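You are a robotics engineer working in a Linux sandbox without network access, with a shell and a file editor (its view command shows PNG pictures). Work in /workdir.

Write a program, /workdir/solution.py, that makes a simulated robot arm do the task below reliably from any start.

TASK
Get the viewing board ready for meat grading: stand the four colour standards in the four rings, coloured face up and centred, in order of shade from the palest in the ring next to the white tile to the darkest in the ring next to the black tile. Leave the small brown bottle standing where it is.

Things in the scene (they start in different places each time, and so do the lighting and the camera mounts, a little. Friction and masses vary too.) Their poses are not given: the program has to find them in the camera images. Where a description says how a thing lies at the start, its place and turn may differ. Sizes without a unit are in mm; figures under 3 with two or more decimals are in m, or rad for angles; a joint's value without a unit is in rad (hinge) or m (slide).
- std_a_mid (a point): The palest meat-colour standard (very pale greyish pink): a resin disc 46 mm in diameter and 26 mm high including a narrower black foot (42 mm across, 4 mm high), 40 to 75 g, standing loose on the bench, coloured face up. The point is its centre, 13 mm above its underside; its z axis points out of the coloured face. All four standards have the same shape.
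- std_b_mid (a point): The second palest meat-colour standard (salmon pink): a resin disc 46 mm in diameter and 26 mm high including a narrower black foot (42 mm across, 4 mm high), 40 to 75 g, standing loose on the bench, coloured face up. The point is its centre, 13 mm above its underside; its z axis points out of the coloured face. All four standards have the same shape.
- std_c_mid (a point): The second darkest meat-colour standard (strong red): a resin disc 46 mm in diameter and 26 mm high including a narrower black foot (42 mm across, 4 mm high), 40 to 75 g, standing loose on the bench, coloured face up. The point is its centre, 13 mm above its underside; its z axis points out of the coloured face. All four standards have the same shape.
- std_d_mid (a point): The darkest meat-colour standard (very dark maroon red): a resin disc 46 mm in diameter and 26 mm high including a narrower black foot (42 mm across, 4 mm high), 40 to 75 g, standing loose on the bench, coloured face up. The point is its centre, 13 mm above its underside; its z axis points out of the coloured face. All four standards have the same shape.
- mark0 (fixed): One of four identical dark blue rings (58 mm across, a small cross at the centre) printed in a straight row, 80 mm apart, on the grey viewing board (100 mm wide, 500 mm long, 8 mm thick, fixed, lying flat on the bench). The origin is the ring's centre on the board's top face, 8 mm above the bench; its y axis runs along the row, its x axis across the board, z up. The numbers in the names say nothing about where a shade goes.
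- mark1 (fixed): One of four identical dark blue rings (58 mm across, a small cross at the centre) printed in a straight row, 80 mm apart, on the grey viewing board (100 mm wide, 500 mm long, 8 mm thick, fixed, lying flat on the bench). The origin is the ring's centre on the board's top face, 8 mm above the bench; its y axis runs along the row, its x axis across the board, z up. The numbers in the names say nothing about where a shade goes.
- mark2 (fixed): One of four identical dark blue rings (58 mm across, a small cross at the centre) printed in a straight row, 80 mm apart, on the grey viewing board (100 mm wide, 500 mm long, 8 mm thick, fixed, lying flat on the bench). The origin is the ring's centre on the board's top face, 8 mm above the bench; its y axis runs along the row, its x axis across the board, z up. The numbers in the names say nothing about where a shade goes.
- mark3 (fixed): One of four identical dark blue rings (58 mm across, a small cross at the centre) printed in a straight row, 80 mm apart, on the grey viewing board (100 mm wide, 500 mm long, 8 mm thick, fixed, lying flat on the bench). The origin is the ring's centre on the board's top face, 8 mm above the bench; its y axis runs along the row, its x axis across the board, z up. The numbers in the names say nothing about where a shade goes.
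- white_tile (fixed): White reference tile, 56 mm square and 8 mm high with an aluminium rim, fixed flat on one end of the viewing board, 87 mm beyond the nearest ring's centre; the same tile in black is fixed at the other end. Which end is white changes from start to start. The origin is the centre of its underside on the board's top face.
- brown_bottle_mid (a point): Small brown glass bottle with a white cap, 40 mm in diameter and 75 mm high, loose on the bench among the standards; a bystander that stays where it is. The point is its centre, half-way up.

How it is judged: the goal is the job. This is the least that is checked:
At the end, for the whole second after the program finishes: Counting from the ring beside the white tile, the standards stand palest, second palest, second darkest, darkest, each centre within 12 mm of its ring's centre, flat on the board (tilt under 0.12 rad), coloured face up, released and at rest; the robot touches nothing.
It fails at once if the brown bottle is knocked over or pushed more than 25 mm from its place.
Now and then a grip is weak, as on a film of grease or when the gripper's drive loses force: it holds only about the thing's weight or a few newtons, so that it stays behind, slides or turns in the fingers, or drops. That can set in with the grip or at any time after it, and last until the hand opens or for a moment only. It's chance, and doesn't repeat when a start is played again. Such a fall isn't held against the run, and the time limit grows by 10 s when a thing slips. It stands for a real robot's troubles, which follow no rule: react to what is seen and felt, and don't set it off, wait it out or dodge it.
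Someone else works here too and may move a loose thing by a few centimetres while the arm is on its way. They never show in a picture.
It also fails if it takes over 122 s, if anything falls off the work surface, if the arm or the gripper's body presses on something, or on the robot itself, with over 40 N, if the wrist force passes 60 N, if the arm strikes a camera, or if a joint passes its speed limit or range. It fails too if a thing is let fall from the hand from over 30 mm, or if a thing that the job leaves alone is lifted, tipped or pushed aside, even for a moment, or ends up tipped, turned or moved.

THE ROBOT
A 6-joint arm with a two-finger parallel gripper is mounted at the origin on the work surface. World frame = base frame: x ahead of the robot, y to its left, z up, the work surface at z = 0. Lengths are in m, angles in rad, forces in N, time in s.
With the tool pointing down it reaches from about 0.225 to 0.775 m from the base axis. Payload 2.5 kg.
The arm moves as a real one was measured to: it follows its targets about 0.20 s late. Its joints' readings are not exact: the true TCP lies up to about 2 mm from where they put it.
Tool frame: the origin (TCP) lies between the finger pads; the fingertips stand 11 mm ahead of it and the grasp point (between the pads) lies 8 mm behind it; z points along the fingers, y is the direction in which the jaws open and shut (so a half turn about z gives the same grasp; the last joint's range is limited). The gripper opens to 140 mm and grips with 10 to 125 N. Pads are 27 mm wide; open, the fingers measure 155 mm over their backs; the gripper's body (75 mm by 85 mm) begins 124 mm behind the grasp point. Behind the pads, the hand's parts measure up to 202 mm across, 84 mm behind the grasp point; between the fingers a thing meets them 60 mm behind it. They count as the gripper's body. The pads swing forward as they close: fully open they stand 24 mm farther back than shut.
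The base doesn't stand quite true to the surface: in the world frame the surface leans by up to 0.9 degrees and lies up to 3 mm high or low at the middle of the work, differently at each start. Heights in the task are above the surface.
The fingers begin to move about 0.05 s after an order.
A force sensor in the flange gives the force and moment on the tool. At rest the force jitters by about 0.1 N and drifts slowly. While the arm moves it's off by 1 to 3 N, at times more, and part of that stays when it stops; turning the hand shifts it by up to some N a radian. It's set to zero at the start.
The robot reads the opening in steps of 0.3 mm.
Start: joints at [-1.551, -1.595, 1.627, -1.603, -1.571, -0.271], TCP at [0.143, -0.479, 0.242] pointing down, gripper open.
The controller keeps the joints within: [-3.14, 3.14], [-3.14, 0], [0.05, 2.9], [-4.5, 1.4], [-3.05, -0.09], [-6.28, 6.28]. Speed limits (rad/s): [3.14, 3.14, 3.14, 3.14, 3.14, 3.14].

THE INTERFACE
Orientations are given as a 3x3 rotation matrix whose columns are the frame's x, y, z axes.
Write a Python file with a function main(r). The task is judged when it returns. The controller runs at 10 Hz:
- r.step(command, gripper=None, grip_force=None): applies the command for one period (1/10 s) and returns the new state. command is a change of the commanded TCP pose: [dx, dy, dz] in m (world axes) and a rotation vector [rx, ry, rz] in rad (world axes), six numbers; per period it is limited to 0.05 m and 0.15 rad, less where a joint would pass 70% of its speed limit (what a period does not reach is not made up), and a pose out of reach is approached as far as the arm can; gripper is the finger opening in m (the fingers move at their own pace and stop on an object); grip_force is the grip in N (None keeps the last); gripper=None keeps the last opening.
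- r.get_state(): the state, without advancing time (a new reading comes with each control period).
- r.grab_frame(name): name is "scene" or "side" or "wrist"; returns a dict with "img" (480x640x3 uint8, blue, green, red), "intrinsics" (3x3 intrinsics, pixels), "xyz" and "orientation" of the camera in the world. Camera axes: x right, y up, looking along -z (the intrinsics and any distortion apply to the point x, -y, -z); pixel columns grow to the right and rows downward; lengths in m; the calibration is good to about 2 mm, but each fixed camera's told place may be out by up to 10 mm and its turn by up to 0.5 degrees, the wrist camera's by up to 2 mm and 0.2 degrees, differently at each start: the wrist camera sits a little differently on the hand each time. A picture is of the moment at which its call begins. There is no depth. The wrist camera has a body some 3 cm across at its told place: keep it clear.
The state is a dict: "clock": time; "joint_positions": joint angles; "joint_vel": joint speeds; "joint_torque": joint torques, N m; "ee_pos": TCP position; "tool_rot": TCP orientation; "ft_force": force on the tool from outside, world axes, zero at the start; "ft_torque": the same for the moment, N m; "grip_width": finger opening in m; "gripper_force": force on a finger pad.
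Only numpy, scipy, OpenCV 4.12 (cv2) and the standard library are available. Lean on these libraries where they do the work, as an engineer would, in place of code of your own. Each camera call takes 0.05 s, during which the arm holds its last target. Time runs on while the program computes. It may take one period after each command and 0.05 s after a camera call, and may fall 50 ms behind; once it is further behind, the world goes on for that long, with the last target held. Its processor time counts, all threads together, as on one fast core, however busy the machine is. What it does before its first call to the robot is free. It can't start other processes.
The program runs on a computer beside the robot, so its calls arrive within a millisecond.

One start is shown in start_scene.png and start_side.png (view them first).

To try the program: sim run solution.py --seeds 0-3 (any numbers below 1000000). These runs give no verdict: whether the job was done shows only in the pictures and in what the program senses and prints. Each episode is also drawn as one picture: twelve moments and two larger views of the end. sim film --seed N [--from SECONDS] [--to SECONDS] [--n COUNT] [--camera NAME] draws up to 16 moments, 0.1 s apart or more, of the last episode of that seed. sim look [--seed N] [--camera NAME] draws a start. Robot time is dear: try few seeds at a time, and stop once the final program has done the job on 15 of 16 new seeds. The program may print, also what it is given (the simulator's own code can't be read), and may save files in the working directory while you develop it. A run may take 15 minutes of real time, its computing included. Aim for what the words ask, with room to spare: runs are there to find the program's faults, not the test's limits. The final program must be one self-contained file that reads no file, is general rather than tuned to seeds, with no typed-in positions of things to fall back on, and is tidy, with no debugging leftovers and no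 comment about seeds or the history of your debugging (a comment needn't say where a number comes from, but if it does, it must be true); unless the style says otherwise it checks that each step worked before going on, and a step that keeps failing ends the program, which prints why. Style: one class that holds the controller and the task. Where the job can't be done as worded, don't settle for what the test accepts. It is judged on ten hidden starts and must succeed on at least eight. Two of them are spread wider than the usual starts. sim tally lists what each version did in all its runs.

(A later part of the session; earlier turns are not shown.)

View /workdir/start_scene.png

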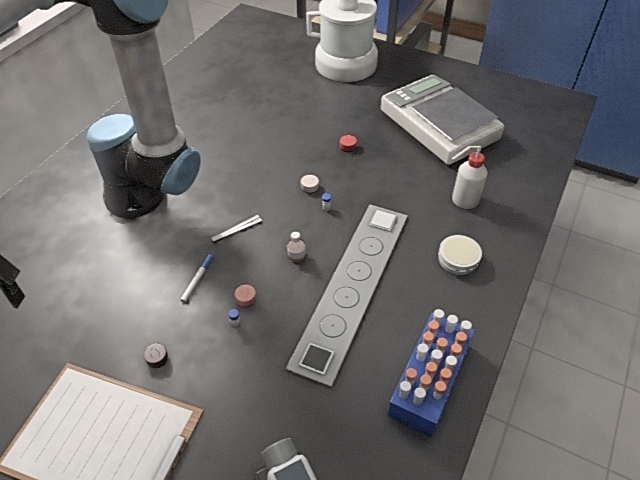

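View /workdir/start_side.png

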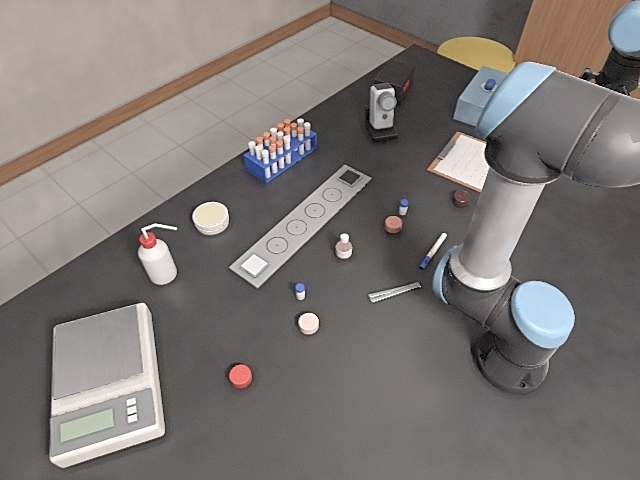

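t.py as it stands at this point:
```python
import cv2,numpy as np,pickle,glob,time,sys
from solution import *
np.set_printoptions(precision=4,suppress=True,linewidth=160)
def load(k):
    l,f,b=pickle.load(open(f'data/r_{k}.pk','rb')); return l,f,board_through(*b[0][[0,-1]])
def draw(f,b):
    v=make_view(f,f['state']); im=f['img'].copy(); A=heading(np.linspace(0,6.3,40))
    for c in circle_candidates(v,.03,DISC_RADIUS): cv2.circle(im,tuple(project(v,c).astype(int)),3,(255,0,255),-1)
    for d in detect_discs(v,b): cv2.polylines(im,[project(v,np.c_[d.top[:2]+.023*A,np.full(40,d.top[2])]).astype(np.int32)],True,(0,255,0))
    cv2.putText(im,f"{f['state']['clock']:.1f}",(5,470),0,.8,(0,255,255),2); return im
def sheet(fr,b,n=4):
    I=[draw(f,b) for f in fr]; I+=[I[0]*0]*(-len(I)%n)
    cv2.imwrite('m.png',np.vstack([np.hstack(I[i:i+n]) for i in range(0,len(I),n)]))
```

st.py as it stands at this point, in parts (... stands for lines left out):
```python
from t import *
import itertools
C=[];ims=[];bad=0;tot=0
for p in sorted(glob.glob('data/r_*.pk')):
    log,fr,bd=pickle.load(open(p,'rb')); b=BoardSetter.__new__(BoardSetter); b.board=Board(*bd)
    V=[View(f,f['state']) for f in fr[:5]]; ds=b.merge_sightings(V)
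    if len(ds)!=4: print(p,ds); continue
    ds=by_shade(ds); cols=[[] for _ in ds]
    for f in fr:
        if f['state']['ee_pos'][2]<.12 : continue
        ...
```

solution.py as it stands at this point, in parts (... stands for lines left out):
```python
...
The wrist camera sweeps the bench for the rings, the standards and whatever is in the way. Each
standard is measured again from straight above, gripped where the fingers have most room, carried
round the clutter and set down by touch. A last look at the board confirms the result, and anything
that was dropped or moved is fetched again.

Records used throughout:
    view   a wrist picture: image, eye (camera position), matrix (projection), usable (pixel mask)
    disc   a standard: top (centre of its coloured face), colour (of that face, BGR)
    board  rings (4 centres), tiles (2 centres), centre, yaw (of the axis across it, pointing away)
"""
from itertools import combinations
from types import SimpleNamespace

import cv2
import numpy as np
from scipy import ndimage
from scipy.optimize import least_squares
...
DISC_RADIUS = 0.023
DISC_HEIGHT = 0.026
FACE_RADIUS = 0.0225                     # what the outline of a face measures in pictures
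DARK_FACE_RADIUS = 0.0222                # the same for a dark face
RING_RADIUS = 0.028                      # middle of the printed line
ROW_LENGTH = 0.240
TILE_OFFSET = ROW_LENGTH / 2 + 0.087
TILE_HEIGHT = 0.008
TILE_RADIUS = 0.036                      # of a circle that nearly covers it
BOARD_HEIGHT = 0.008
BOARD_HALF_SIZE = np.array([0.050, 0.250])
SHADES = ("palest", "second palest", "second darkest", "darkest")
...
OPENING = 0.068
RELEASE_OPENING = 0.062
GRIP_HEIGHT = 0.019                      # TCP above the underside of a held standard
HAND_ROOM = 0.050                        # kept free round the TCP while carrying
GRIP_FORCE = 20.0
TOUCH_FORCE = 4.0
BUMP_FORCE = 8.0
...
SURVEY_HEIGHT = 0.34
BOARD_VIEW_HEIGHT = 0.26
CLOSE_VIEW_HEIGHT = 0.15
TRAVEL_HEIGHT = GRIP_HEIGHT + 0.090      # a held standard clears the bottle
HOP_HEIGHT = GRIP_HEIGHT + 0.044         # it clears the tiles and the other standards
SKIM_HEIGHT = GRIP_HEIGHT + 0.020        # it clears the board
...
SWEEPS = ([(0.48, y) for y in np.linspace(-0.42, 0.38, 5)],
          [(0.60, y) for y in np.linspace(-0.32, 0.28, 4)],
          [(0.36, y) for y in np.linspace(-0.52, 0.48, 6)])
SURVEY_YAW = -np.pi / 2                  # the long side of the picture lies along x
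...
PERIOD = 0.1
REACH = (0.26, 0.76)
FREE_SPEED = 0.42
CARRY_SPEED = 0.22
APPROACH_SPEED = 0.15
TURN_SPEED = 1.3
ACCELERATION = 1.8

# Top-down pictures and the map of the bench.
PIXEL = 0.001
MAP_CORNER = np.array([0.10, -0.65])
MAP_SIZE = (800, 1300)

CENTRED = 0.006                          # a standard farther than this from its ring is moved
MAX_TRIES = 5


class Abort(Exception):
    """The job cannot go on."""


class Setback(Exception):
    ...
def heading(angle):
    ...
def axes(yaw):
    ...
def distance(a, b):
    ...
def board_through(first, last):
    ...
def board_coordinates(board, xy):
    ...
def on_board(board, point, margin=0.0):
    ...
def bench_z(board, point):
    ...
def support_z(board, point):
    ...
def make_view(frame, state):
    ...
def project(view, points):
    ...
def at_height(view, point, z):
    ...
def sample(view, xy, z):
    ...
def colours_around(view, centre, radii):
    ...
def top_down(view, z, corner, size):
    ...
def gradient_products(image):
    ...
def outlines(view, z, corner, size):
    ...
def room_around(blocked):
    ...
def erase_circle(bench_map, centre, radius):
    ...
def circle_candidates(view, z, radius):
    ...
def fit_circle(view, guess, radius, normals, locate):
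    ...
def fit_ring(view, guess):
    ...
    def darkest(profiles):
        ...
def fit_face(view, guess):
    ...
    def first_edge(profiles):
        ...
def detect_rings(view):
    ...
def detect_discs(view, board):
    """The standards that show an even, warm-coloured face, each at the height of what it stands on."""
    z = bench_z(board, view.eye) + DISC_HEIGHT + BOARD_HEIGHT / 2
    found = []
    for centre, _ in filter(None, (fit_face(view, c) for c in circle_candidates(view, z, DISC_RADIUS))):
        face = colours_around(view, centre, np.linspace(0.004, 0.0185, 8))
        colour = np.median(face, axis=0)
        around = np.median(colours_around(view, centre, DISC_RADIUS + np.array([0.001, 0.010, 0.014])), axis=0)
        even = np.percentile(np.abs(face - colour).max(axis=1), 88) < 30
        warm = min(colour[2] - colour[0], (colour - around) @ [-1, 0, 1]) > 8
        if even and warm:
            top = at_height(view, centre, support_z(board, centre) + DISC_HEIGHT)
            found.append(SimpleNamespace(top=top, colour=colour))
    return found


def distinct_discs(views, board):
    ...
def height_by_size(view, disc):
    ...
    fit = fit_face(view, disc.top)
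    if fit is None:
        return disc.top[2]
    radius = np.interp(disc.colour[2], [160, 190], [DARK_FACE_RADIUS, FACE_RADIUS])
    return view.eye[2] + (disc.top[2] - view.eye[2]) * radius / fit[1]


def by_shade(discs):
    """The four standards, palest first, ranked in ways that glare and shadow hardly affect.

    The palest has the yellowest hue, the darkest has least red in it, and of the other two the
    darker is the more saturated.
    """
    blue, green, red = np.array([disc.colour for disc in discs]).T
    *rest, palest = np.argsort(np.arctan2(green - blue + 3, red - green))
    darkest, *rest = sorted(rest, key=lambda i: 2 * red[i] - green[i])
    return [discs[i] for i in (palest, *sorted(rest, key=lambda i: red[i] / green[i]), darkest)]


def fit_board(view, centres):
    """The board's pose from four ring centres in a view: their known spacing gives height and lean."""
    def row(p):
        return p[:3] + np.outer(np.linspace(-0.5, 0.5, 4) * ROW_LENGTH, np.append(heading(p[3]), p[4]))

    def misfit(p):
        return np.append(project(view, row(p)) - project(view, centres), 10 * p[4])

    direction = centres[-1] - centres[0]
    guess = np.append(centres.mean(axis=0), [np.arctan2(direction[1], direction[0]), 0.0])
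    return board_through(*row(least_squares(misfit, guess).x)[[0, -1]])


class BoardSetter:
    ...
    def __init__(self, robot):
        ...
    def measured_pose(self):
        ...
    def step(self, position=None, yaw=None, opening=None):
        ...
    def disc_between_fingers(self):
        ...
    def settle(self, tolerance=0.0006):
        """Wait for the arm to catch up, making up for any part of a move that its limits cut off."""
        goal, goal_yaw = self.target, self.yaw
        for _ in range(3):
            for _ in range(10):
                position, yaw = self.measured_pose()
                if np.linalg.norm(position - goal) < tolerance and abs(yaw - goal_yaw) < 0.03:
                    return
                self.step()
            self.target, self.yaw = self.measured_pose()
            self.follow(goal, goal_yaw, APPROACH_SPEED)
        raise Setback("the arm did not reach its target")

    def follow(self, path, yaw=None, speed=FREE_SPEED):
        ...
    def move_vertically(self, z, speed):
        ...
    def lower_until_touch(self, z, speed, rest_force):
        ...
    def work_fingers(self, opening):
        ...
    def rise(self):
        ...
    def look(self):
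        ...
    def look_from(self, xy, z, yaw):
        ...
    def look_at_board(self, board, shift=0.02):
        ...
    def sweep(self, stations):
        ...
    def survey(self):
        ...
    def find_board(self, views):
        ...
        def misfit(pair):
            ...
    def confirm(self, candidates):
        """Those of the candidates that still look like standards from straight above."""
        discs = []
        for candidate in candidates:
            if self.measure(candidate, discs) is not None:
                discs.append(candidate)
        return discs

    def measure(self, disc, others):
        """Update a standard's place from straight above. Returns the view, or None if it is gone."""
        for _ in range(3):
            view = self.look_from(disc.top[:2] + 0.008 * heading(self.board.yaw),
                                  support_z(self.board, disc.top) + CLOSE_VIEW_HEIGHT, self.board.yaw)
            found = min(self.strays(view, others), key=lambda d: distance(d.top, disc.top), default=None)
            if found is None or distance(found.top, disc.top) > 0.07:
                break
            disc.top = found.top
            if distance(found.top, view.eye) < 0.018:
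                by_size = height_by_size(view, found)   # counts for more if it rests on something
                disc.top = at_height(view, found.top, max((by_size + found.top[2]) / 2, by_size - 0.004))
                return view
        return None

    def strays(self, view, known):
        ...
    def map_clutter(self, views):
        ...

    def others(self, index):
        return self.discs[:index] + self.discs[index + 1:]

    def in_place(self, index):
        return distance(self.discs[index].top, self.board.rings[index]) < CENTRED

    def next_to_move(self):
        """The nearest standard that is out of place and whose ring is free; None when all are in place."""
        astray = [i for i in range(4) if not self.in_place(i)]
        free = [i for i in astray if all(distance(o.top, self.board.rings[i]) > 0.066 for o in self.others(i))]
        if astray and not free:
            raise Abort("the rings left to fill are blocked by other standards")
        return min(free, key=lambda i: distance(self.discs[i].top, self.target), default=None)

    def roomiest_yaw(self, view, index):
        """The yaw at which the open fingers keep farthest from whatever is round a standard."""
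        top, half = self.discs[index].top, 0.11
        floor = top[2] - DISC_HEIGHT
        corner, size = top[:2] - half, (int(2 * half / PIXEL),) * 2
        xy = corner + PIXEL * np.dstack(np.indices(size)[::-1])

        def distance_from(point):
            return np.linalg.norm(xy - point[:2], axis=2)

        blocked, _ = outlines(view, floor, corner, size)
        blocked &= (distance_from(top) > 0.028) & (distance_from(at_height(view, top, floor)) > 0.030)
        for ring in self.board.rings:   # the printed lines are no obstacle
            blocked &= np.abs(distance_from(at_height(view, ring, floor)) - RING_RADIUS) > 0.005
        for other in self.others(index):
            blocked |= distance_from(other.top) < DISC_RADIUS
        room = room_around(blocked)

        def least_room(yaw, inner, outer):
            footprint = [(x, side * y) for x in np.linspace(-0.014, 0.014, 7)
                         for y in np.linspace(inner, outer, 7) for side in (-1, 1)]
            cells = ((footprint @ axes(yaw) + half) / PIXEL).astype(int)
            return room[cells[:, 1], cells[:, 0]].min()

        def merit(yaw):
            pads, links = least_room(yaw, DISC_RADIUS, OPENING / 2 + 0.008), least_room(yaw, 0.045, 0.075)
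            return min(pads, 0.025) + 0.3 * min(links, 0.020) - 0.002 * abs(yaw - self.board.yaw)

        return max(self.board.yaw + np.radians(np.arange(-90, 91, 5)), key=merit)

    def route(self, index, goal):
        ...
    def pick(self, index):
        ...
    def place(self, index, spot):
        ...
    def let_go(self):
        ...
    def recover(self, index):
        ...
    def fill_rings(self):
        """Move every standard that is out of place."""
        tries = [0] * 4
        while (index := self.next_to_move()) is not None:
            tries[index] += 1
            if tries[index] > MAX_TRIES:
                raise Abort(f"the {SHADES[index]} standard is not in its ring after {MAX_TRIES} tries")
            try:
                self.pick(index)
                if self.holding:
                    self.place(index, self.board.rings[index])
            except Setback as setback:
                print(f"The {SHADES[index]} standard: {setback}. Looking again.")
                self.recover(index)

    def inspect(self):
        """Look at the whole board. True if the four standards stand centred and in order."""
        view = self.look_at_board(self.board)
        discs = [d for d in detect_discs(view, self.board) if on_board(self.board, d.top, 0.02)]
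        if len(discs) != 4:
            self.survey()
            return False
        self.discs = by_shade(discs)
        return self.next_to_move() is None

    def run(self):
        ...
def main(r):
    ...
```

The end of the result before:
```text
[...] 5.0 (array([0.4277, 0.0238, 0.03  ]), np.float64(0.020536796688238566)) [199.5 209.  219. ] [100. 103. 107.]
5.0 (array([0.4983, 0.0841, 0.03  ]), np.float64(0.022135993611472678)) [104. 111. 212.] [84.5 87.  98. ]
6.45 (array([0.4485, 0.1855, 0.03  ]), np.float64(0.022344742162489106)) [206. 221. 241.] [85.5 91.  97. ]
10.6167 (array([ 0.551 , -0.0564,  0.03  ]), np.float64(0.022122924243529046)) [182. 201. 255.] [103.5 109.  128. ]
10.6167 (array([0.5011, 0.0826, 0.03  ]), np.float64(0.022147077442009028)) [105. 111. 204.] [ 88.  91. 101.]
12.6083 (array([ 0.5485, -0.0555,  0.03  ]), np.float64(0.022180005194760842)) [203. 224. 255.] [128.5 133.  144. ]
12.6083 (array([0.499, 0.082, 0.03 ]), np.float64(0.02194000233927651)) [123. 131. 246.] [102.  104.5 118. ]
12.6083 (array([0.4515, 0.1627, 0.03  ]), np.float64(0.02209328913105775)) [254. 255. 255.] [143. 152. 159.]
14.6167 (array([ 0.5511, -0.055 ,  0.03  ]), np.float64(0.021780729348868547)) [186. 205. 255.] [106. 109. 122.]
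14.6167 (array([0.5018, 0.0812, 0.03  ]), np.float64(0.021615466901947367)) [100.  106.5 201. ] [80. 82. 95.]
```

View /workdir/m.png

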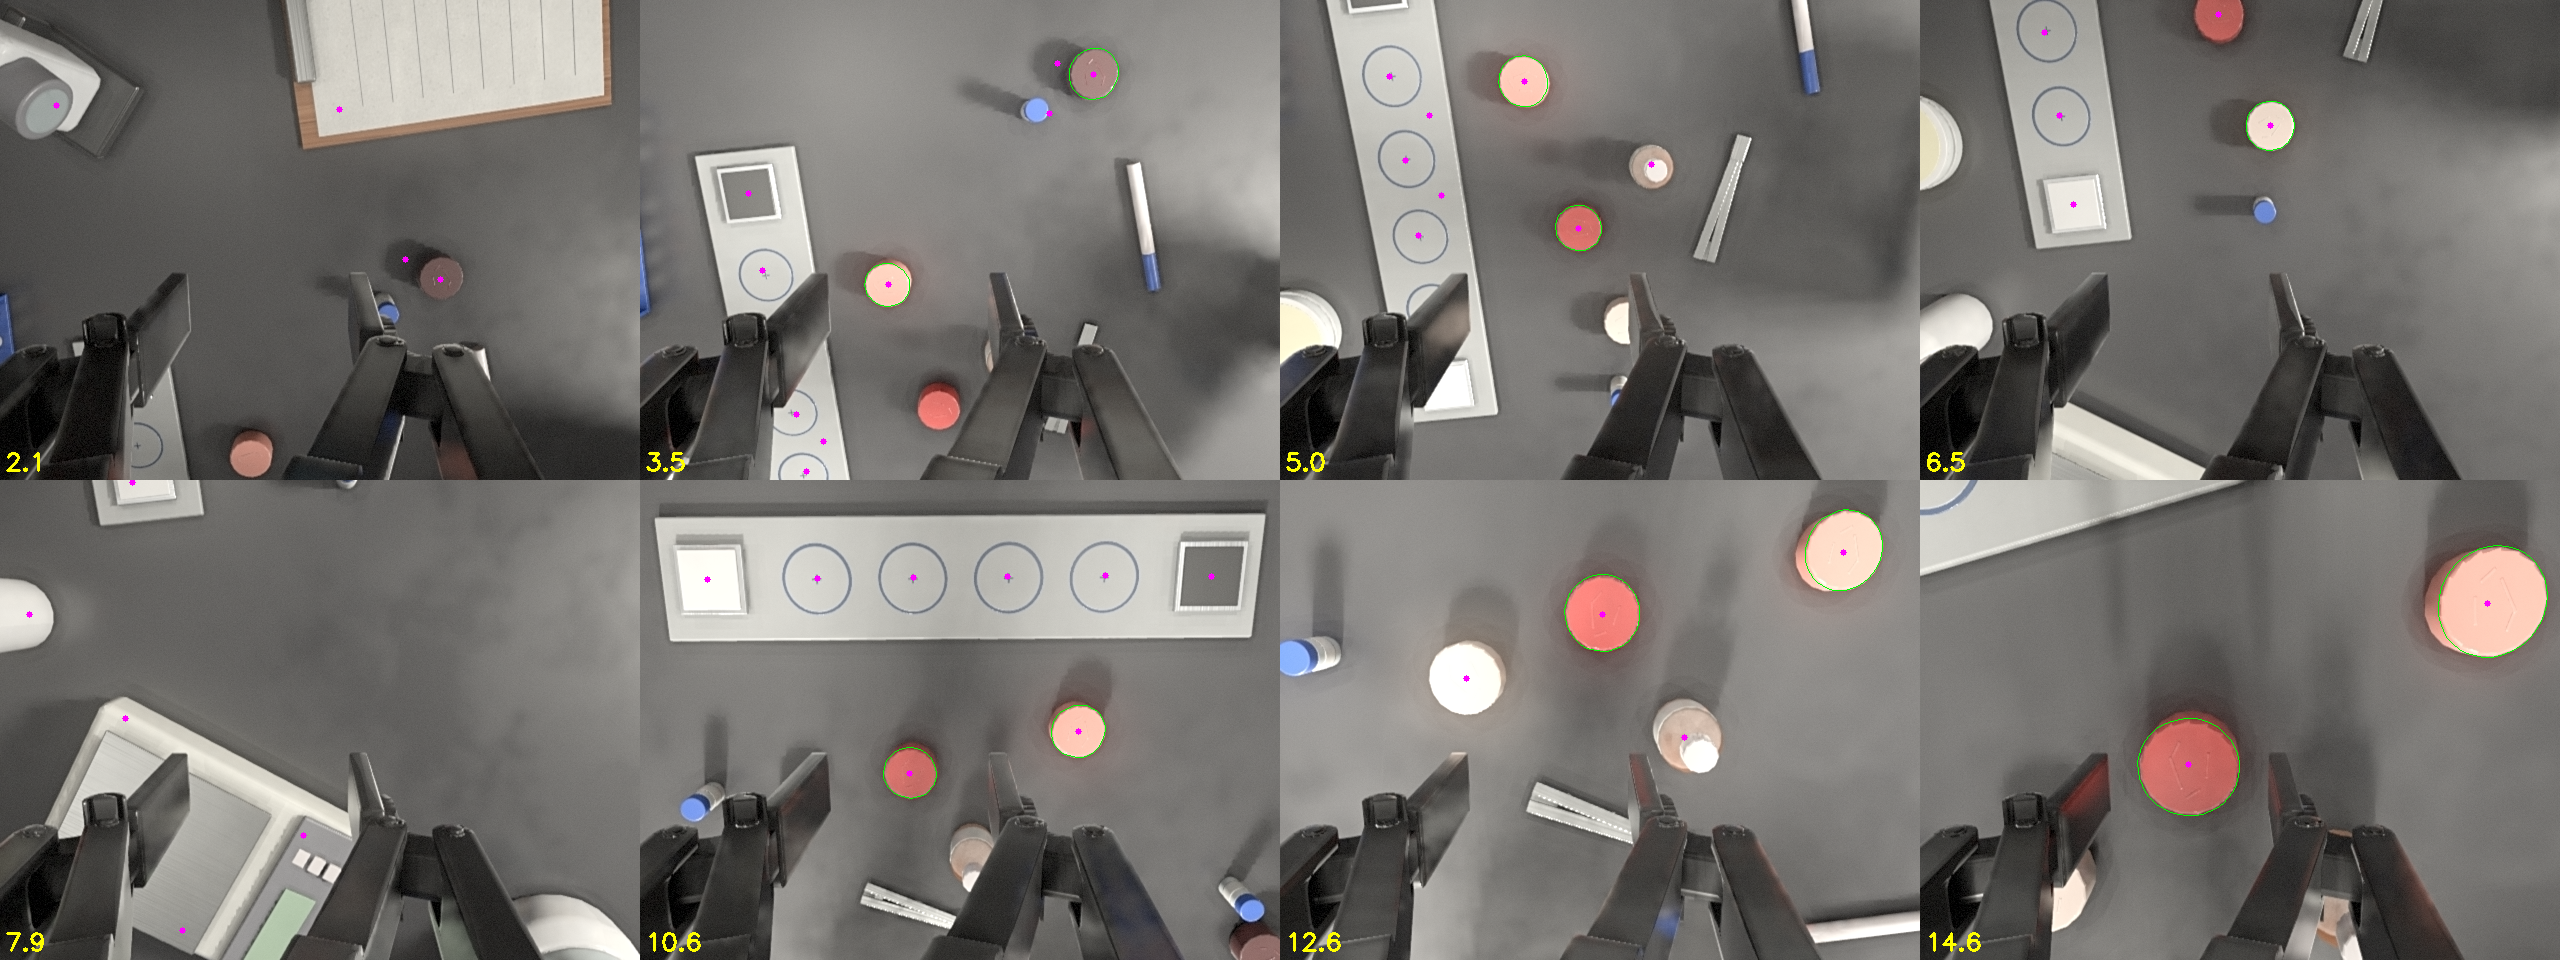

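```bash
cd /workdir; python3 - <<'E'
s=open('solution.py').read()
def rep(a,b):
    global s
    assert s.count(a)==1,a
    s=s.replace(a,b)
def cut(a,b,new):
    global s
    i=s.index(a);j=s.index(b,i); s=s[:i]+new+s[j:]
rep('''        if even and warm:
''','''        overexposed = colour[2] > max(248, around[2] + 15) and all(distance(centre, t) > 0.02 for t in board.tiles)
        if even and (warm or overexposed):
''')
rep('''"""The standards that show an even, warm-coloured face, each at the height of what it stands on."""''','''"""The standards that show an even, warm or overexposed face, each at the height of what it stands on."""''')
cut("def by_shade","def fit_board",'''def by_shade(discs):
    """The four standards, palest first, told apart in ways that stand glare, shadow and overexposure.

    The strong red is the most saturated. Of the rest, the maroon is the dimmest and least yellow,
    and the pale pink is nearer to white than the salmon.
    """
    blue, green, red = np.array([disc.colour for disc in discs]).T
    yellowness = np.arctan2(green - blue + 3, red - green)
    *rest, strong_red = np.argsort(red / green)
    maroon, *rest = sorted(rest, key=lambda i: 2 * red[i] - green[i] + 200 * yellowness[i])
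    salmon, pale = sorted(rest, key=lambda i: blue[i] / red[i])
    return [discs[i] for i in (pale, salmon, strong_red, maroon)]


''')
cut("        for _ in range(3):\n            view = self.look_from(disc.top","            disc.top = found.top",'''        height = CLOSE_VIEW_HEIGHT
        for _ in range(3):
            view = self.look_from(disc.top[:2] + 0.008 * heading(self.board.yaw),
                                  support_z(self.board, disc.top) + height, self.board.yaw)
            found = min(self.strays(view, others), key=lambda d: distance(d.top, disc.top), default=None)
            if found is None or distance(found.top, disc.top) > 0.07:
                height += 0.05
                continue
''')
open('solution.py','w').write(s)
E
cat > st.py <<'E'
from t import *
import itertools
G=(.7,.85,1,1.15,1.3)
miss={g:0 for g in G};extra=dict(miss);n=0;bad=tot=0;ims=[];ALL=[[],[],[],[]];ringbad=dict(miss)
def gain(f,g): return dict(f,img=cv2.convertScaleAbs(f['img'],alpha=g))
for p in sorted(glob.glob('data/r_*.pk')):
    log,fr,b=load(p[7:-3]); ds=distinct_discs([make_view(f,f['state']) for f in fr[:5]],b)
    if len(ds)!=4: print(p,len(ds)); continue
    ds=by_shade(ds); cols=[[] for _ in ds]
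    for g in G: ringbad[g]+=len([c for c in detect_rings(make_view(gain(fr[5],g),fr[5]['state'])) if on_board(b,c)])!=4
    for f in fr[:40]:
        if f['state']['ee_pos'][2]<.12: continue
        v=make_view(f,f['state']); ref=detect_discs(v,b); n+=len(ref)
        for g in G:
            w=make_view(gain(f,g),f['state']); got=detect_discs(w,b)
            for d in ref:
                if distance(d.top,v.eye)<.16 and not any(distance(d.top,e.top)<.004 for e in got): miss[g]+=1; im=top_down(w,d.top[2],d.top[:2]-.035,(70,70))[0]; im[:4]=(0,0,255); ims.append(im)
            for e in got:
                if not any(distance(d.top,e.top)<.004 for d in ref): extra[g]+=1; im=top_down(w,e.top[2],e.top[:2]-.035,(70,70))[0]; im[:4]=(0,255,0); ims.append(im)
                i=[i for i in range(4) if distance(e.top,ds[i].top)<.008]
                if i and .8<g<1.2 and f['state']['clock']<28: cols[i[0]].append(e.colour)
    for c in itertools.product(*cols):
        tot+=1; bad+=[d.top for d in by_shade([SimpleNamespace(top=i,colour=x) for i,x in enumerate(c)])]!=[0,1,2,3]
print(n,'miss',miss,'extra',extra,'rings',ringbad,'misranked',bad,tot)
ims+=[ims[0]*0]*(-len(ims)%20); cv2.imwrite('m.png',np.vstack([np.hstack(ims[i:i+20]) for i in range(0,len(ims),20)]))
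E
python3 st.py
```

View /workdir/m.png

```text
437 miss {0.7: 6, 0.85: 3, 1: 0, 1.15: 0, 1.3: 23} extra {0.7: 4, 0.85: 2, 1: 0, 1.15: 1, 1.3: 15} rings {0.7: 0, 0.85: 0, 1: 0, 1.15: 0, 1.3: 0} misranked 324 26514
```

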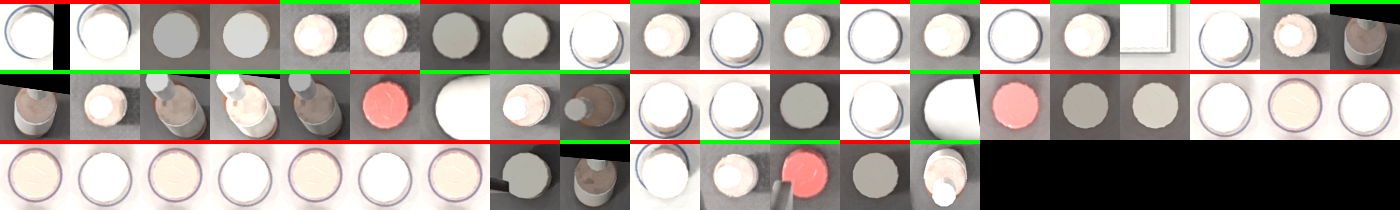

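```bash
cd /workdir; python3 - <<'E'
s=open('solution.py').read()
def rep(a,b):
    global s
    assert s.count(a)==1,a
    s=s.replace(a,b)
rep("        even = np.percentile(np.abs(face - colour).max(axis=1), 88) < 30\n","        mottle = np.percentile(np.abs(face - colour).max(axis=1), 88)\n")
rep("if even and (warm","if mottle < 30 and (warm")
rep("top=top, colour=colour)","top=top, colour=colour, mottle=mottle)")
rep("colour (of that face, BGR)","colour (BGR) and mottle (unevenness) of that face")
rep("            disc.top = found.top\n","            disc.top, disc.mottle = found.top, found.mottle\n")
rep('"""Those of the candidates that still look like standards from straight above."""','"""The candidates, four at most, that look most like standards from straight above."""')
rep('''                discs.append(candidate)
        return discs
''','''                discs.append(candidate)
        return sorted(discs, key=lambda disc: disc.mottle)[:4]
''')
open('solution.py','w').write(s)
s=open('st.py').read()
s=s.replace("tot+=1; bad+=[d.top for d in by_shade([SimpleNamespace(top=i,colour=x) for i,x in enumerate(c)])]!=[0,1,2,3]","""tot+=1; o=[d.top for d in by_shade([SimpleNamespace(top=i,colour=x) for i,x in enumerate(c)])]
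        if o!=[0,1,2,3]:
            bad+=1
            if bad%25==1: print(p,o,c)""").replace("G=(.7,.85,1,1.15,1.3)","G=(.85,1,1.15)").replace("fr[:40]","fr[:10]")
open('st.py','w').write(s)
E
python3 st.py; awk 'length>120' solution.py
```

```text
data/r_875637.pk [1, 0, 2, 3] (array([176., 188., 203.]), array([234., 254., 255.]), array([ 95., 101., 194.]), array([ 81.,  83., 107.]))
data/r_875637.pk [1, 0, 2, 3] (array([176., 188., 203.]), array([234., 254., 255.]), array([129., 136., 255.]), array([ 95.,  98., 126.]))
data/r_875637.pk [1, 0, 2, 3] (array([207., 221., 239.]), array([234., 254., 255.]), array([112. , 118.5, 228. ]), array([109., 113., 145.]))
data/r_875637.pk [1, 0, 2, 3] (array([196., 208., 217.]), array([234., 254., 255.]), array([ 95., 101., 194.]), array([ 81.,  83., 106.]))
data/r_875637.pk [1, 0, 2, 3] (array([196., 208., 217.]), array([234., 254., 255.]), array([129., 136., 255.]), array([ 95.,  98., 125.]))
data/r_875637.pk [1, 0, 2, 3] (array([230., 245., 255.]), array([234., 254., 255.]), array([112. , 118.5, 228. ]), array([109., 113., 144.]))
data/r_876430.pk [1, 0, 2, 3] (array([175., 189., 205.]), array([220., 242., 255.]), array([121., 128., 244.]), array([112., 116., 144.]))
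data/r_876430.pk [1, 0, 2, 3] (array([175., 189., 205.]), array([234., 255., 255.]), array([105., 111., 212.]), array([132., 137., 170.]))
data/r_876430.pk [1, 0, 2, 3] (array([206., 222., 241.]), array([220., 242., 255.]), array([ 89.,  95., 180.]), array([152., 157., 195.]))
data/r_876430.pk [1, 0, 2, 3] (array([206., 222., 241.]), array([234., 255., 255.]), array([ 89.,  95., 180.]), array([112., 116., 144.]))
data/r_876430.pk [1, 0, 2, 3] (array([206., 222., 241.]), array([234., 255., 255.]), array([142.5, 152. , 255. ]), array([132., 137., 170.]))
data/r_904030.pk [1, 0, 2, 3] (array([183., 194., 209.]), array([235., 255., 255.]), array([113. , 118.5, 216. ]), array([134., 137., 176.]))
data/r_904030.pk [1, 0, 2, 3] (array([216., 228., 246.]), array([235., 255., 255.]), array([109., 115., 222.]), array([ 84.,  86., 110.]))
179 miss {0.85: 3, 1: 0, 1.15: 0} extra {0.85: 2, 1: 0, 1.15: 0} rings {0.85: 0, 1: 0, 1.15: 0} misranked 324 25623
```

```bash
cd /workdir; python3 - <<'E'
s=open('solution.py').read()
def rep(a,b):
    global s
    assert s.count(a)==1,a
    s=s.replace(a,b)
def cut(a,b,new):
    global s
    i=s.index(a);j=s.index(b,i); s=s[:i]+new+s[j:]
rep("key=lambda i: blue[i] / red[i])","key=lambda i: blue[i] / red[i] - 0.02 * (green[i] - blue[i]))")
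cut("    def next_to_move","    def roomiest_yaw",'''    def next_move(self):
        """Which standard to move next, and where to; None when all are in place.

        The nearest one whose ring is free goes first. If they block each other, one is set aside.
        """
        rings = self.board.rings
        astray = sorted((i for i in range(4) if not self.in_place(i)),
                        key=lambda i: distance(self.discs[i].top, self.target))
        for i in astray:
            if all(distance(other.top, rings[i]) > RING_ROOM for other in self.others(i)):
                return i, rings[i]
        for i in astray:
            if any(distance(self.discs[i].top, rings[k]) <= RING_ROOM for k in range(4) if k != i):
                return i, self.free_spot()
        return None

    def free_spot(self):
        """The roomiest spot on the bench beside the near edge of the board."""
        room = room_around(self.clutter)

        def room_at(xy):
            column, row = ((xy - MAP_CORNER) / PIXEL).astype(int)
            return min(room[row, column], *(distance(disc.top, xy) - DISC_RADIUS for disc in self.discs))

        offsets = np.array([(-0.10, along) for along in np.linspace(-0.2, 0.2, 21)])
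        xy = max(self.board.centre[:2] + offsets @ axes(self.board.yaw), key=room_at)
        if room_at(xy) < HAND_ROOM:
            raise Abort("there is no room to set a standard aside")
        return np.append(xy, bench_z(self.board, xy))

''')
rep("MAX_TRIES = 5","RING_ROOM = 0.066                        # a standard nearer than this to a ring's centre blocks it\nMAX_TRIES = 5")
rep('''        while (index := self.next_to_move()) is not None:
''','''        while move := self.next_move():
            index, spot = move
''')
rep("self.place(index, self.board.rings[index])","self.place(index, spot)")
rep("return self.next_to_move() is None","return all(self.in_place(i) for i in range(4))")
open('solution.py','w').write(s)
E
python3 st.py | tail -3
cat > inj.py <<'E'

_by=by_shade; _n=[0]
def by_shade(d):
    o=_by(d); _n[0]+=1
    return [o[1],o[0],o[2],o[3]] if _n[0]==1 else o
E
cat solution.py inj.py > dbg2.py; sim run dbg2.py --seeds 103
```

```text
179 miss {0.85: 3, 1: 0, 1.15: 0} extra {0.85: 2, 1: 0, 1.15: 0} rings {0.85: 0, 1: 0, 1.15: 0} misranked 0 25623
seed 103: ran (87.89 s, 1.49 s of it while the program computed)
  peaks (forces smoothed over 0.04 s; joint_speed as a share of its limit): {'wrist_N': 16.86, 'joint_speed': 0.55}; upsets: ['std_a was moved 18 mm at 11.7 s']
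  printed:
    The board did not pass its inspection. Going over it again.
    Done: the standards stand in order, 1.6, 1.0, 1.4, 2.0 mm from the rings' centres.
seed 103 drawn, picture: /workdir/pics/film_41_103.png
1 run
```

```bash
cd /workdir; sim run solution.py --seeds 200-207
```

```text
seed 200: ran (58.26 s, 1.16 s of it while the program computed)
  peaks (forces smoothed over 0.04 s; joint_speed as a share of its limit): {'wrist_N': 17.55, 'joint_speed': 0.54}
  printed:
    Done: the standards stand in order, 2.4, 1.3, 1.4, 1.3 mm from the rings' centres.
seed 201: ran (56.18 s, 1.18 s of it while the program computed)
  peaks (forces smoothed over 0.04 s; joint_speed as a share of its limit): {'wrist_N': 14.66, 'joint_speed': 0.56}
  printed:
    Done: the standards stand in order, 2.0, 0.8, 0.3, 1.0 mm from the rings' centres.
seed 202: ran (57.48 s, 1.27 s of it while the program computed)
  peaks (forces smoothed over 0.04 s; joint_speed as a share of its limit): {'wrist_N': 12.91, 'joint_speed': 0.58}
  printed:
    Done: the standards stand in order, 2.3, 0.4, 0.8, 1.8 mm from the rings' centres.
seed 203: ran (70.18 s, 1.18 s of it while the program computed)
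  peaks (forces smoothed over 0.04 s; joint_speed as a share of its limit): {'wrist_N': 17.93, 'joint_speed': 0.57}; upsets: ['std_a was moved 23 mm at 12.0 s']
  printed:
    The second palest standard: it slipped out of the fingers. Looking again.
    Done: the standards stand in order, 1.3, 0.1, 0.4, 1.7 mm from the rings' centres.
seed 204: ran (61.78 s, 1.18 s of it while the program computed)
  peaks (forces smoothed over 0.04 s; joint_speed as a share of its limit): {'wrist_N': 18.63, 'joint_speed': 0.61}
  printed:
    Done: the standards stand in order, 2.3, 0.6, 0.9, 1.7 mm from the rings' centres.
seed 205: ran (56.79 s, 1.04 s of it while the program computed)
  peaks (forces smoothed over 0.04 s; joint_speed as a share of its limit): {'wrist_N': 18.02, 'joint_speed': 0.54}; upsets: ['std_a was moved 21 mm at 11.7 s']
  printed:
    Done: the standards stand in order, 2.3, 0.7, 0.7, 1.3 mm from the rings' centres.
seed 206: ran (57.8 s, 1.15 s of it while the program computed)
  peaks (forces smoothed over 0.04 s; joint_speed as a share of its limit): {'wrist_N': 18.92, 'joint_speed': 0.61}; upsets: ['std_a was moved 22 mm at 11.9 s']
  printed:
    Done: the standards stand in order, 0.2, 0.7, 0.5, 0.8 mm from the rings' centres.
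seed 207: ran (55.58 s, 1.18 s of it while the program computed)
  peaks (forces smoothed over 0.04 s; joint_speed as a share of its limit): {'wrist_N': 15.61, 'joint_speed': 0.61}; upsets: ['std_a was moved 16 mm at 23.5 s']
  printed:
    Done: the standards stand in order, 1.8, 1.7, 1.7, 1.6 mm from the rings' centres.
seed 200 drawn, picture: /workdir/pics/film_49_200.png
seed 201 drawn, picture: /workdir/pics/film_49_201.png
seed 202 drawn, picture: /workdir/pics/film_49_202.png
seed 203 drawn, picture: /workdir/pics/film_49_203.png
seed 204 drawn, picture: /workdir/pics/film_49_204.png
seed 205 drawn, picture: /workdir/pics/film_49_205.png
seed 206 drawn, picture: /workdir/pics/film_49_206.png
seed 207 drawn, picture: /workdir/pics/film_49_207.png
8 run
```

```bash
cd /workdir; sim run solution.py --seeds 208-215
```

View /workdir/pics/film_49_203.png

```text
seed 208: ran (56.87 s, 1.17 s of it while the program computed)
  peaks (forces smoothed over 0.04 s; joint_speed as a share of its limit): {'wrist_N': 17.02, 'joint_speed': 0.62}
  printed:
    Done: the standards stand in order, 2.5, 1.3, 1.9, 1.0 mm from the rings' centres.
seed 209: ran (59.3 s, 1.1 s of it while the program computed)
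  peaks (forces smoothed over 0.04 s; joint_speed as a share of its limit): {'wrist_N': 17.72, 'joint_speed': 0.58}
  printed:
    Done: the standards stand in order, 1.1, 1.2, 0.9, 0.7 mm from the rings' centres.
seed 210: ran (57.83 s, 1.07 s of it while the program computed)
  peaks (forces smoothed over 0.04 s; joint_speed as a share of its limit): {'wrist_N': 15.87, 'joint_speed': 0.58}; upsets: ['std_a was moved 23 mm at 11.8 s']
  printed:
    Done: the standards stand in order, 1.3, 0.4, 0.9, 0.9 mm from the rings' centres.
seed 211: ran (62.73 s, 1.12 s of it while the program computed)
  peaks (forces smoothed over 0.04 s; joint_speed as a share of its limit): {'wrist_N': 14.64, 'joint_speed': 0.6}; upsets: ['std_a was moved 22 mm at 11.7 s']
  printed:
    Done: the standards stand in order, 1.0, 0.5, 0.9, 1.0 mm from the rings' centres.
seed 212: ran (55.8 s, 1.2 s of it while the program computed)
  peaks (forces smoothed over 0.04 s; joint_speed as a share of its limit): {'wrist_N': 15.51, 'joint_speed': 0.59}
  printed:
    Done: the standards stand in order, 2.4, 2.0, 2.5, 1.8 mm from the rings' centres.
seed 213: ran (58.11 s, 1.11 s of it while the program computed)
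  peaks (forces smoothed over 0.04 s; joint_speed as a share of its limit): {'wrist_N': 14.38, 'joint_speed': 0.55}
  printed:
    Done: the standards stand in order, 1.1, 1.2, 0.5, 1.2 mm from the rings' centres.
seed 214: ran (54.78 s, 1.12 s of it while the program computed)
  peaks (forces smoothed over 0.04 s; joint_speed as a share of its limit): {'wrist_N': 13.16, 'joint_speed': 0.62}; upsets: ['std_a was moved 24 mm at 31.2 s']
  printed:
    Done: the standards stand in order, 1.6, 0.3, 0.9, 1.6 mm from the rings' centres.
seed 215: ran (54.73 s, 1.18 s of it while the program computed)
  peaks (forces smoothed over 0.04 s; joint_speed as a share of its limit): {'wrist_N': 20.32, 'joint_speed': 0.57}; upsets: ['std_a was moved 25 mm at 30.8 s']
  printed:
    Done: the standards stand in order, 0.6, 0.9, 1.3, 2.0 mm from the rings' centres.
seed 208 drawn, picture: /workdir/pics/film_57_208.png
seed 209 drawn, picture: /workdir/pics/film_57_209.png
seed 210 drawn, picture: /workdir/pics/film_57_210.png
seed 211 drawn, picture: /workdir/pics/film_57_211.png
seed 212 drawn, picture: /workdir/pics/film_57_212.png
seed 213 drawn, picture: /workdir/pics/film_57_213.png
seed 214 drawn, picture: /workdir/pics/film_57_214.png
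seed 215 drawn, picture: /workdir/pics/film_57_215.png
8 run
```

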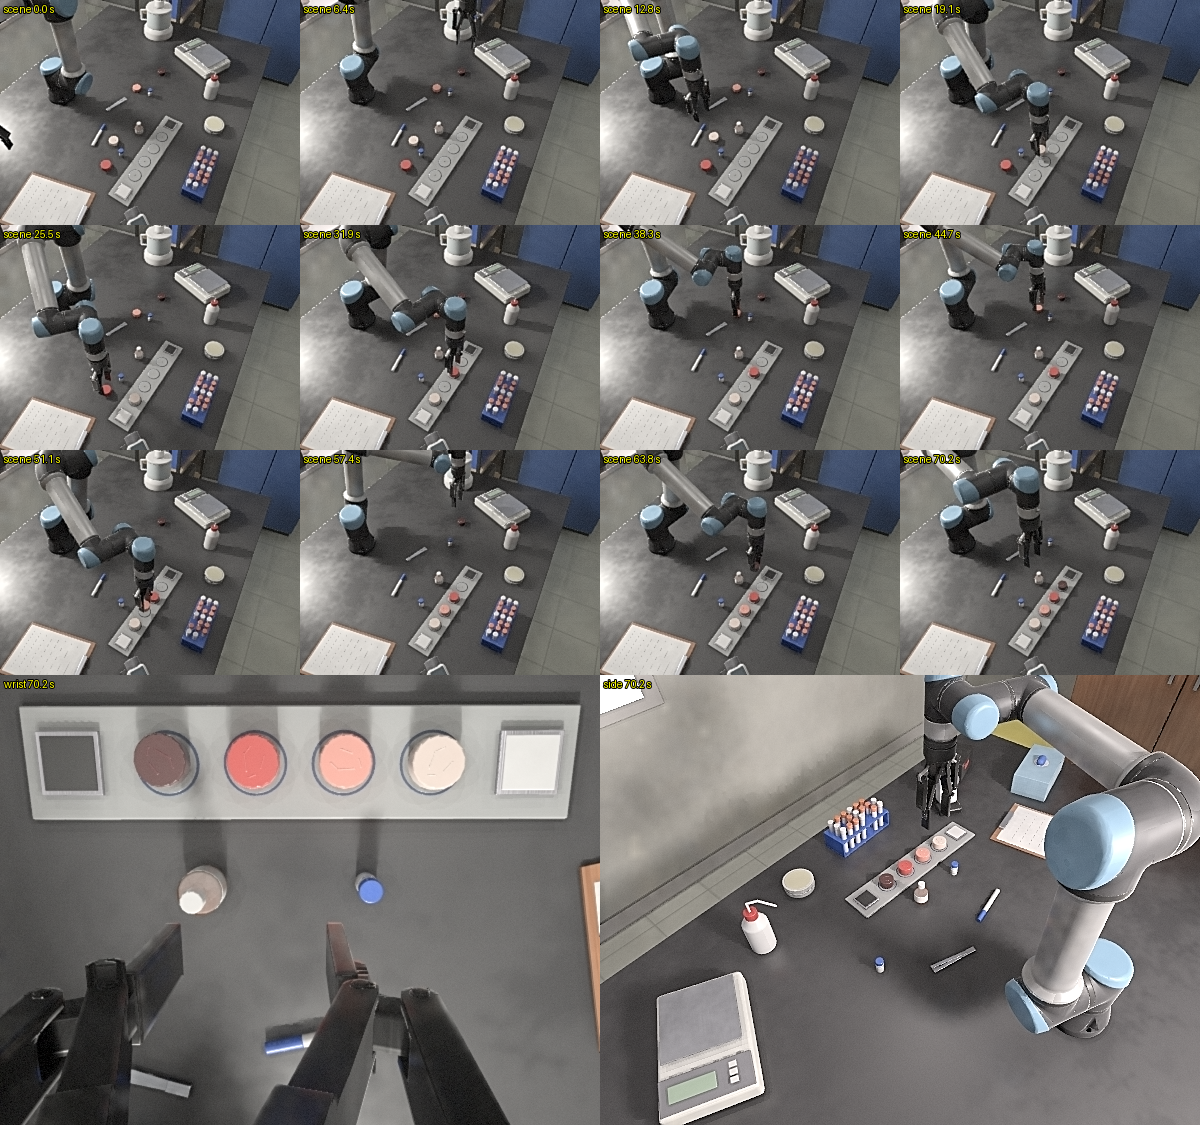

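```bash
cd /workdir; python3 -c "
import cv2,numpy as np,glob
A=[];B=[]
for s in range(200,216):
    im=cv2.imread(glob.glob(f'pics/film_*_{s}.png')[0])
    a=im[675:850,:600].copy(); A.append(a)
    c=lambda t:cv2.resize(t[55:215,60:220],None,fx=1.8,fy=1.8,interpolation=cv2.INTER_CUBIC)
    B.append(np.hstack([c(im[:225,:300]),c(im[450:675,900:1200])]))
g=lambda L:np.vstack([np.hstack(L[i:i+4]) for i in range(0,16,4)])
cv2.imwrite('m.png',g(A));cv2.imwrite('m2.png',g(B))"; sim tally solution.py; grep -n -i "seed\|debug" solution.py
```

View /workdir/m.png

View /workdir/m2.png

```text
versions 1-2: 6 runs
version 3, probe.py: 4 runs, on seeds 10-13; peak wrist force 2 N, highest fall 0 mm, largest shift of a thing to be left alone 0 mm
version 4, probe2.py: 3 runs, on seeds 7,10-11; peak wrist force 1 N, highest fall 0 mm, largest shift of a thing to be left alone 0 mm
version 5, dbg.py: 2 runs, on seeds 0-1; peak wrist force 1 N, highest fall 0 mm, largest shift of a thing to be left alone 0 mm
version 6, dbg.py: 2 runs, on seeds 0-1; peak wrist force 17 N, highest fall 0 mm, largest shift of a thing to be left alone 0 mm
version 7, dbg.py: 6 runs, on seeds 2-7; peak wrist force 20 N, highest fall 0 mm, largest shift of a thing to be left alone 0 mm
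version 8, dbg.py: 8 runs, on seeds 20-27; peak wrist force 19 N, highest fall 0 mm, largest shift of a thing to be left alone 0 mm
version 9, dbg2.py: 1 runs, on seeds 30; peak wrist force 14 N, highest fall 66 mm, largest shift of a thing to be left alone 0 mm
version 10, dbg2.py: 3 runs, on seeds 30-32; peak wrist force 17 N, highest fall 34 mm, largest shift of a thing to be left alone 0 mm
version 11, solution.py: 4 runs, on seeds 100-103; peak wrist force 19 N, highest fall 0 mm, largest shift of a thing to be left alone 0 mm
version 12, dbg.py: 1 runs, on seeds 103; peak wrist force 1 N, highest fall 0 mm, largest shift of a thing to be left alone 0 mm
version 13, dbg2.py: 1 runs, on seeds 103; peak wrist force 17 N, highest fall 0 mm, largest shift of a thing to be left alone 0 mm
version 14, solution.py as it stands: 16 runs, on seeds 200-215; peak wrist force 20 N, highest fall 1 mm, largest shift of a thing to be left alone 0 mm
```

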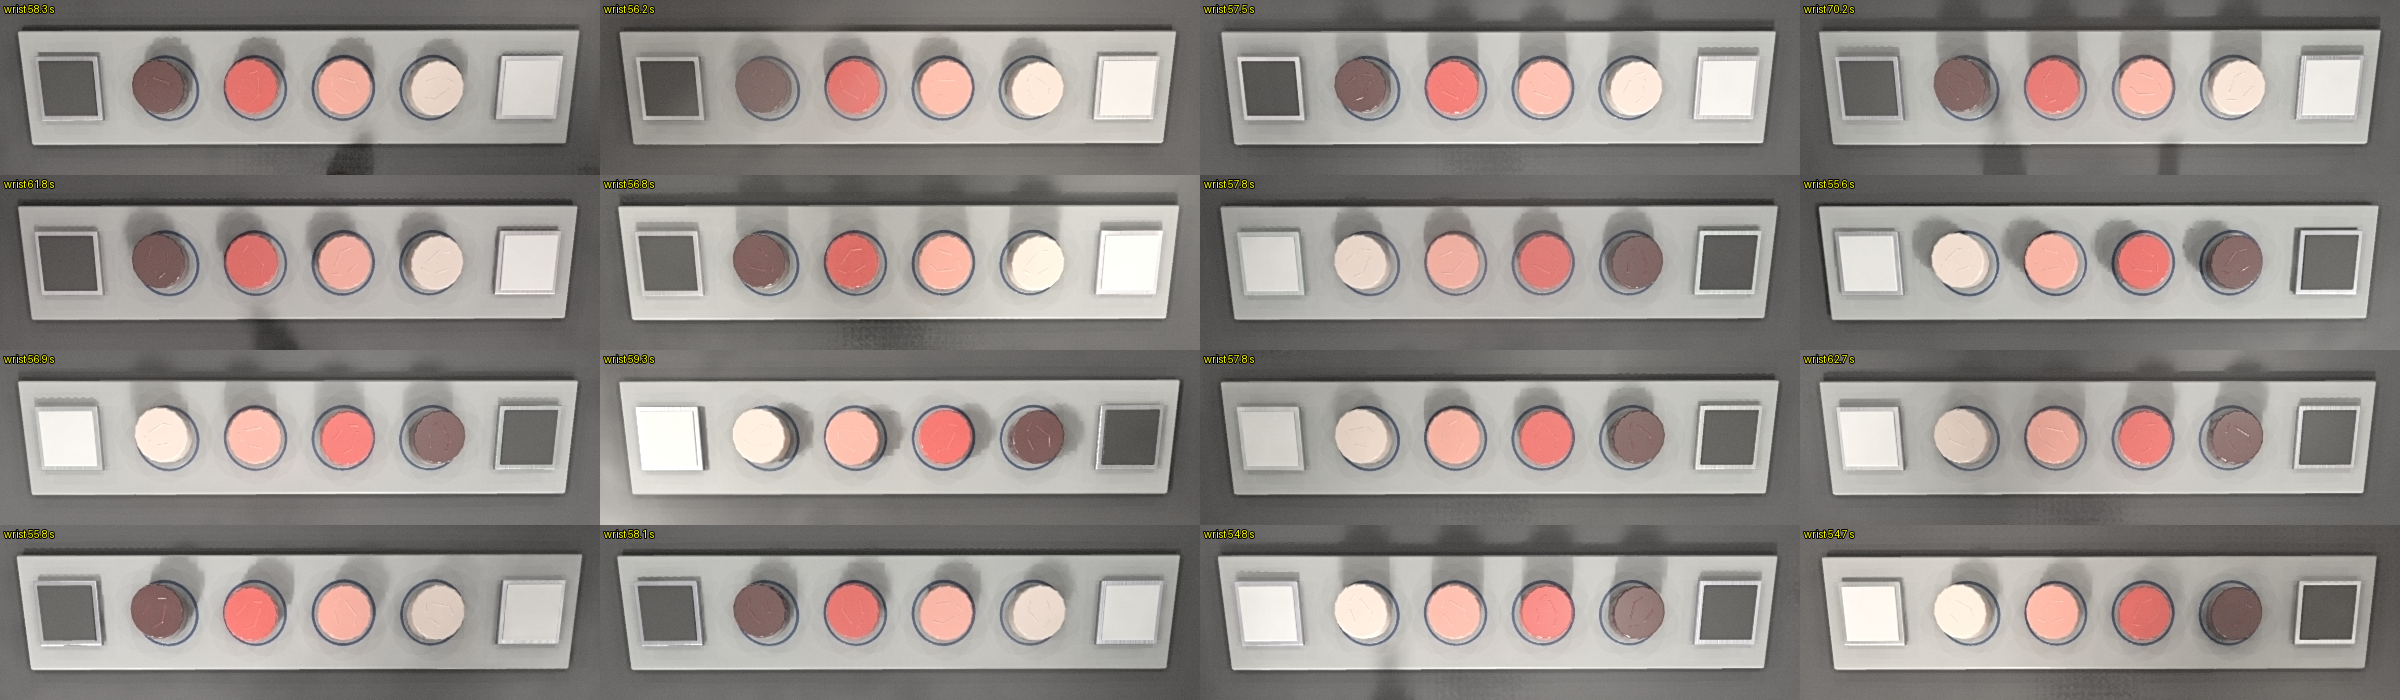

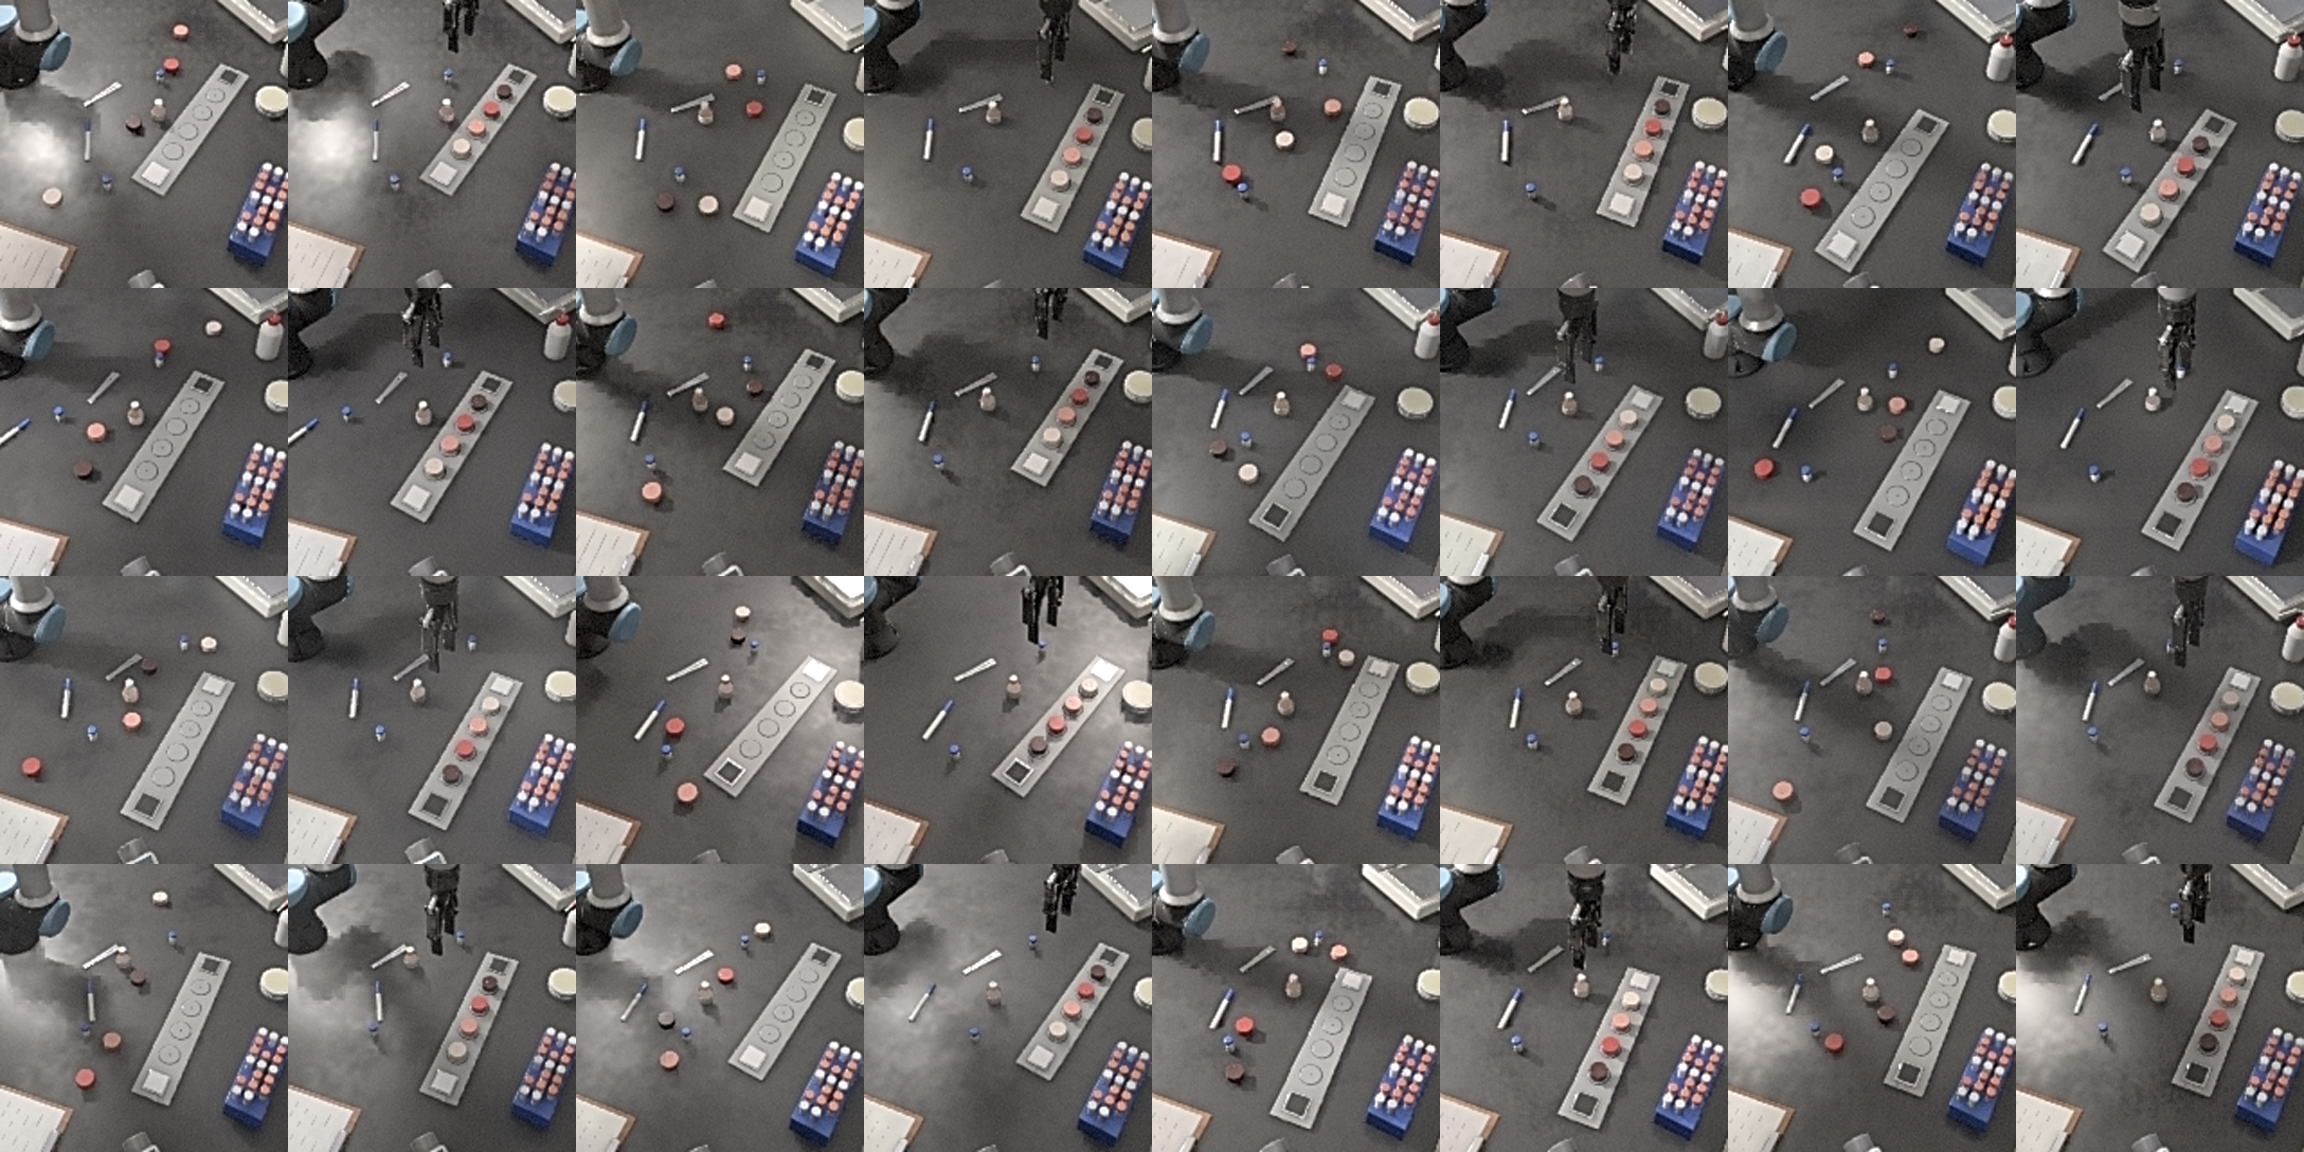

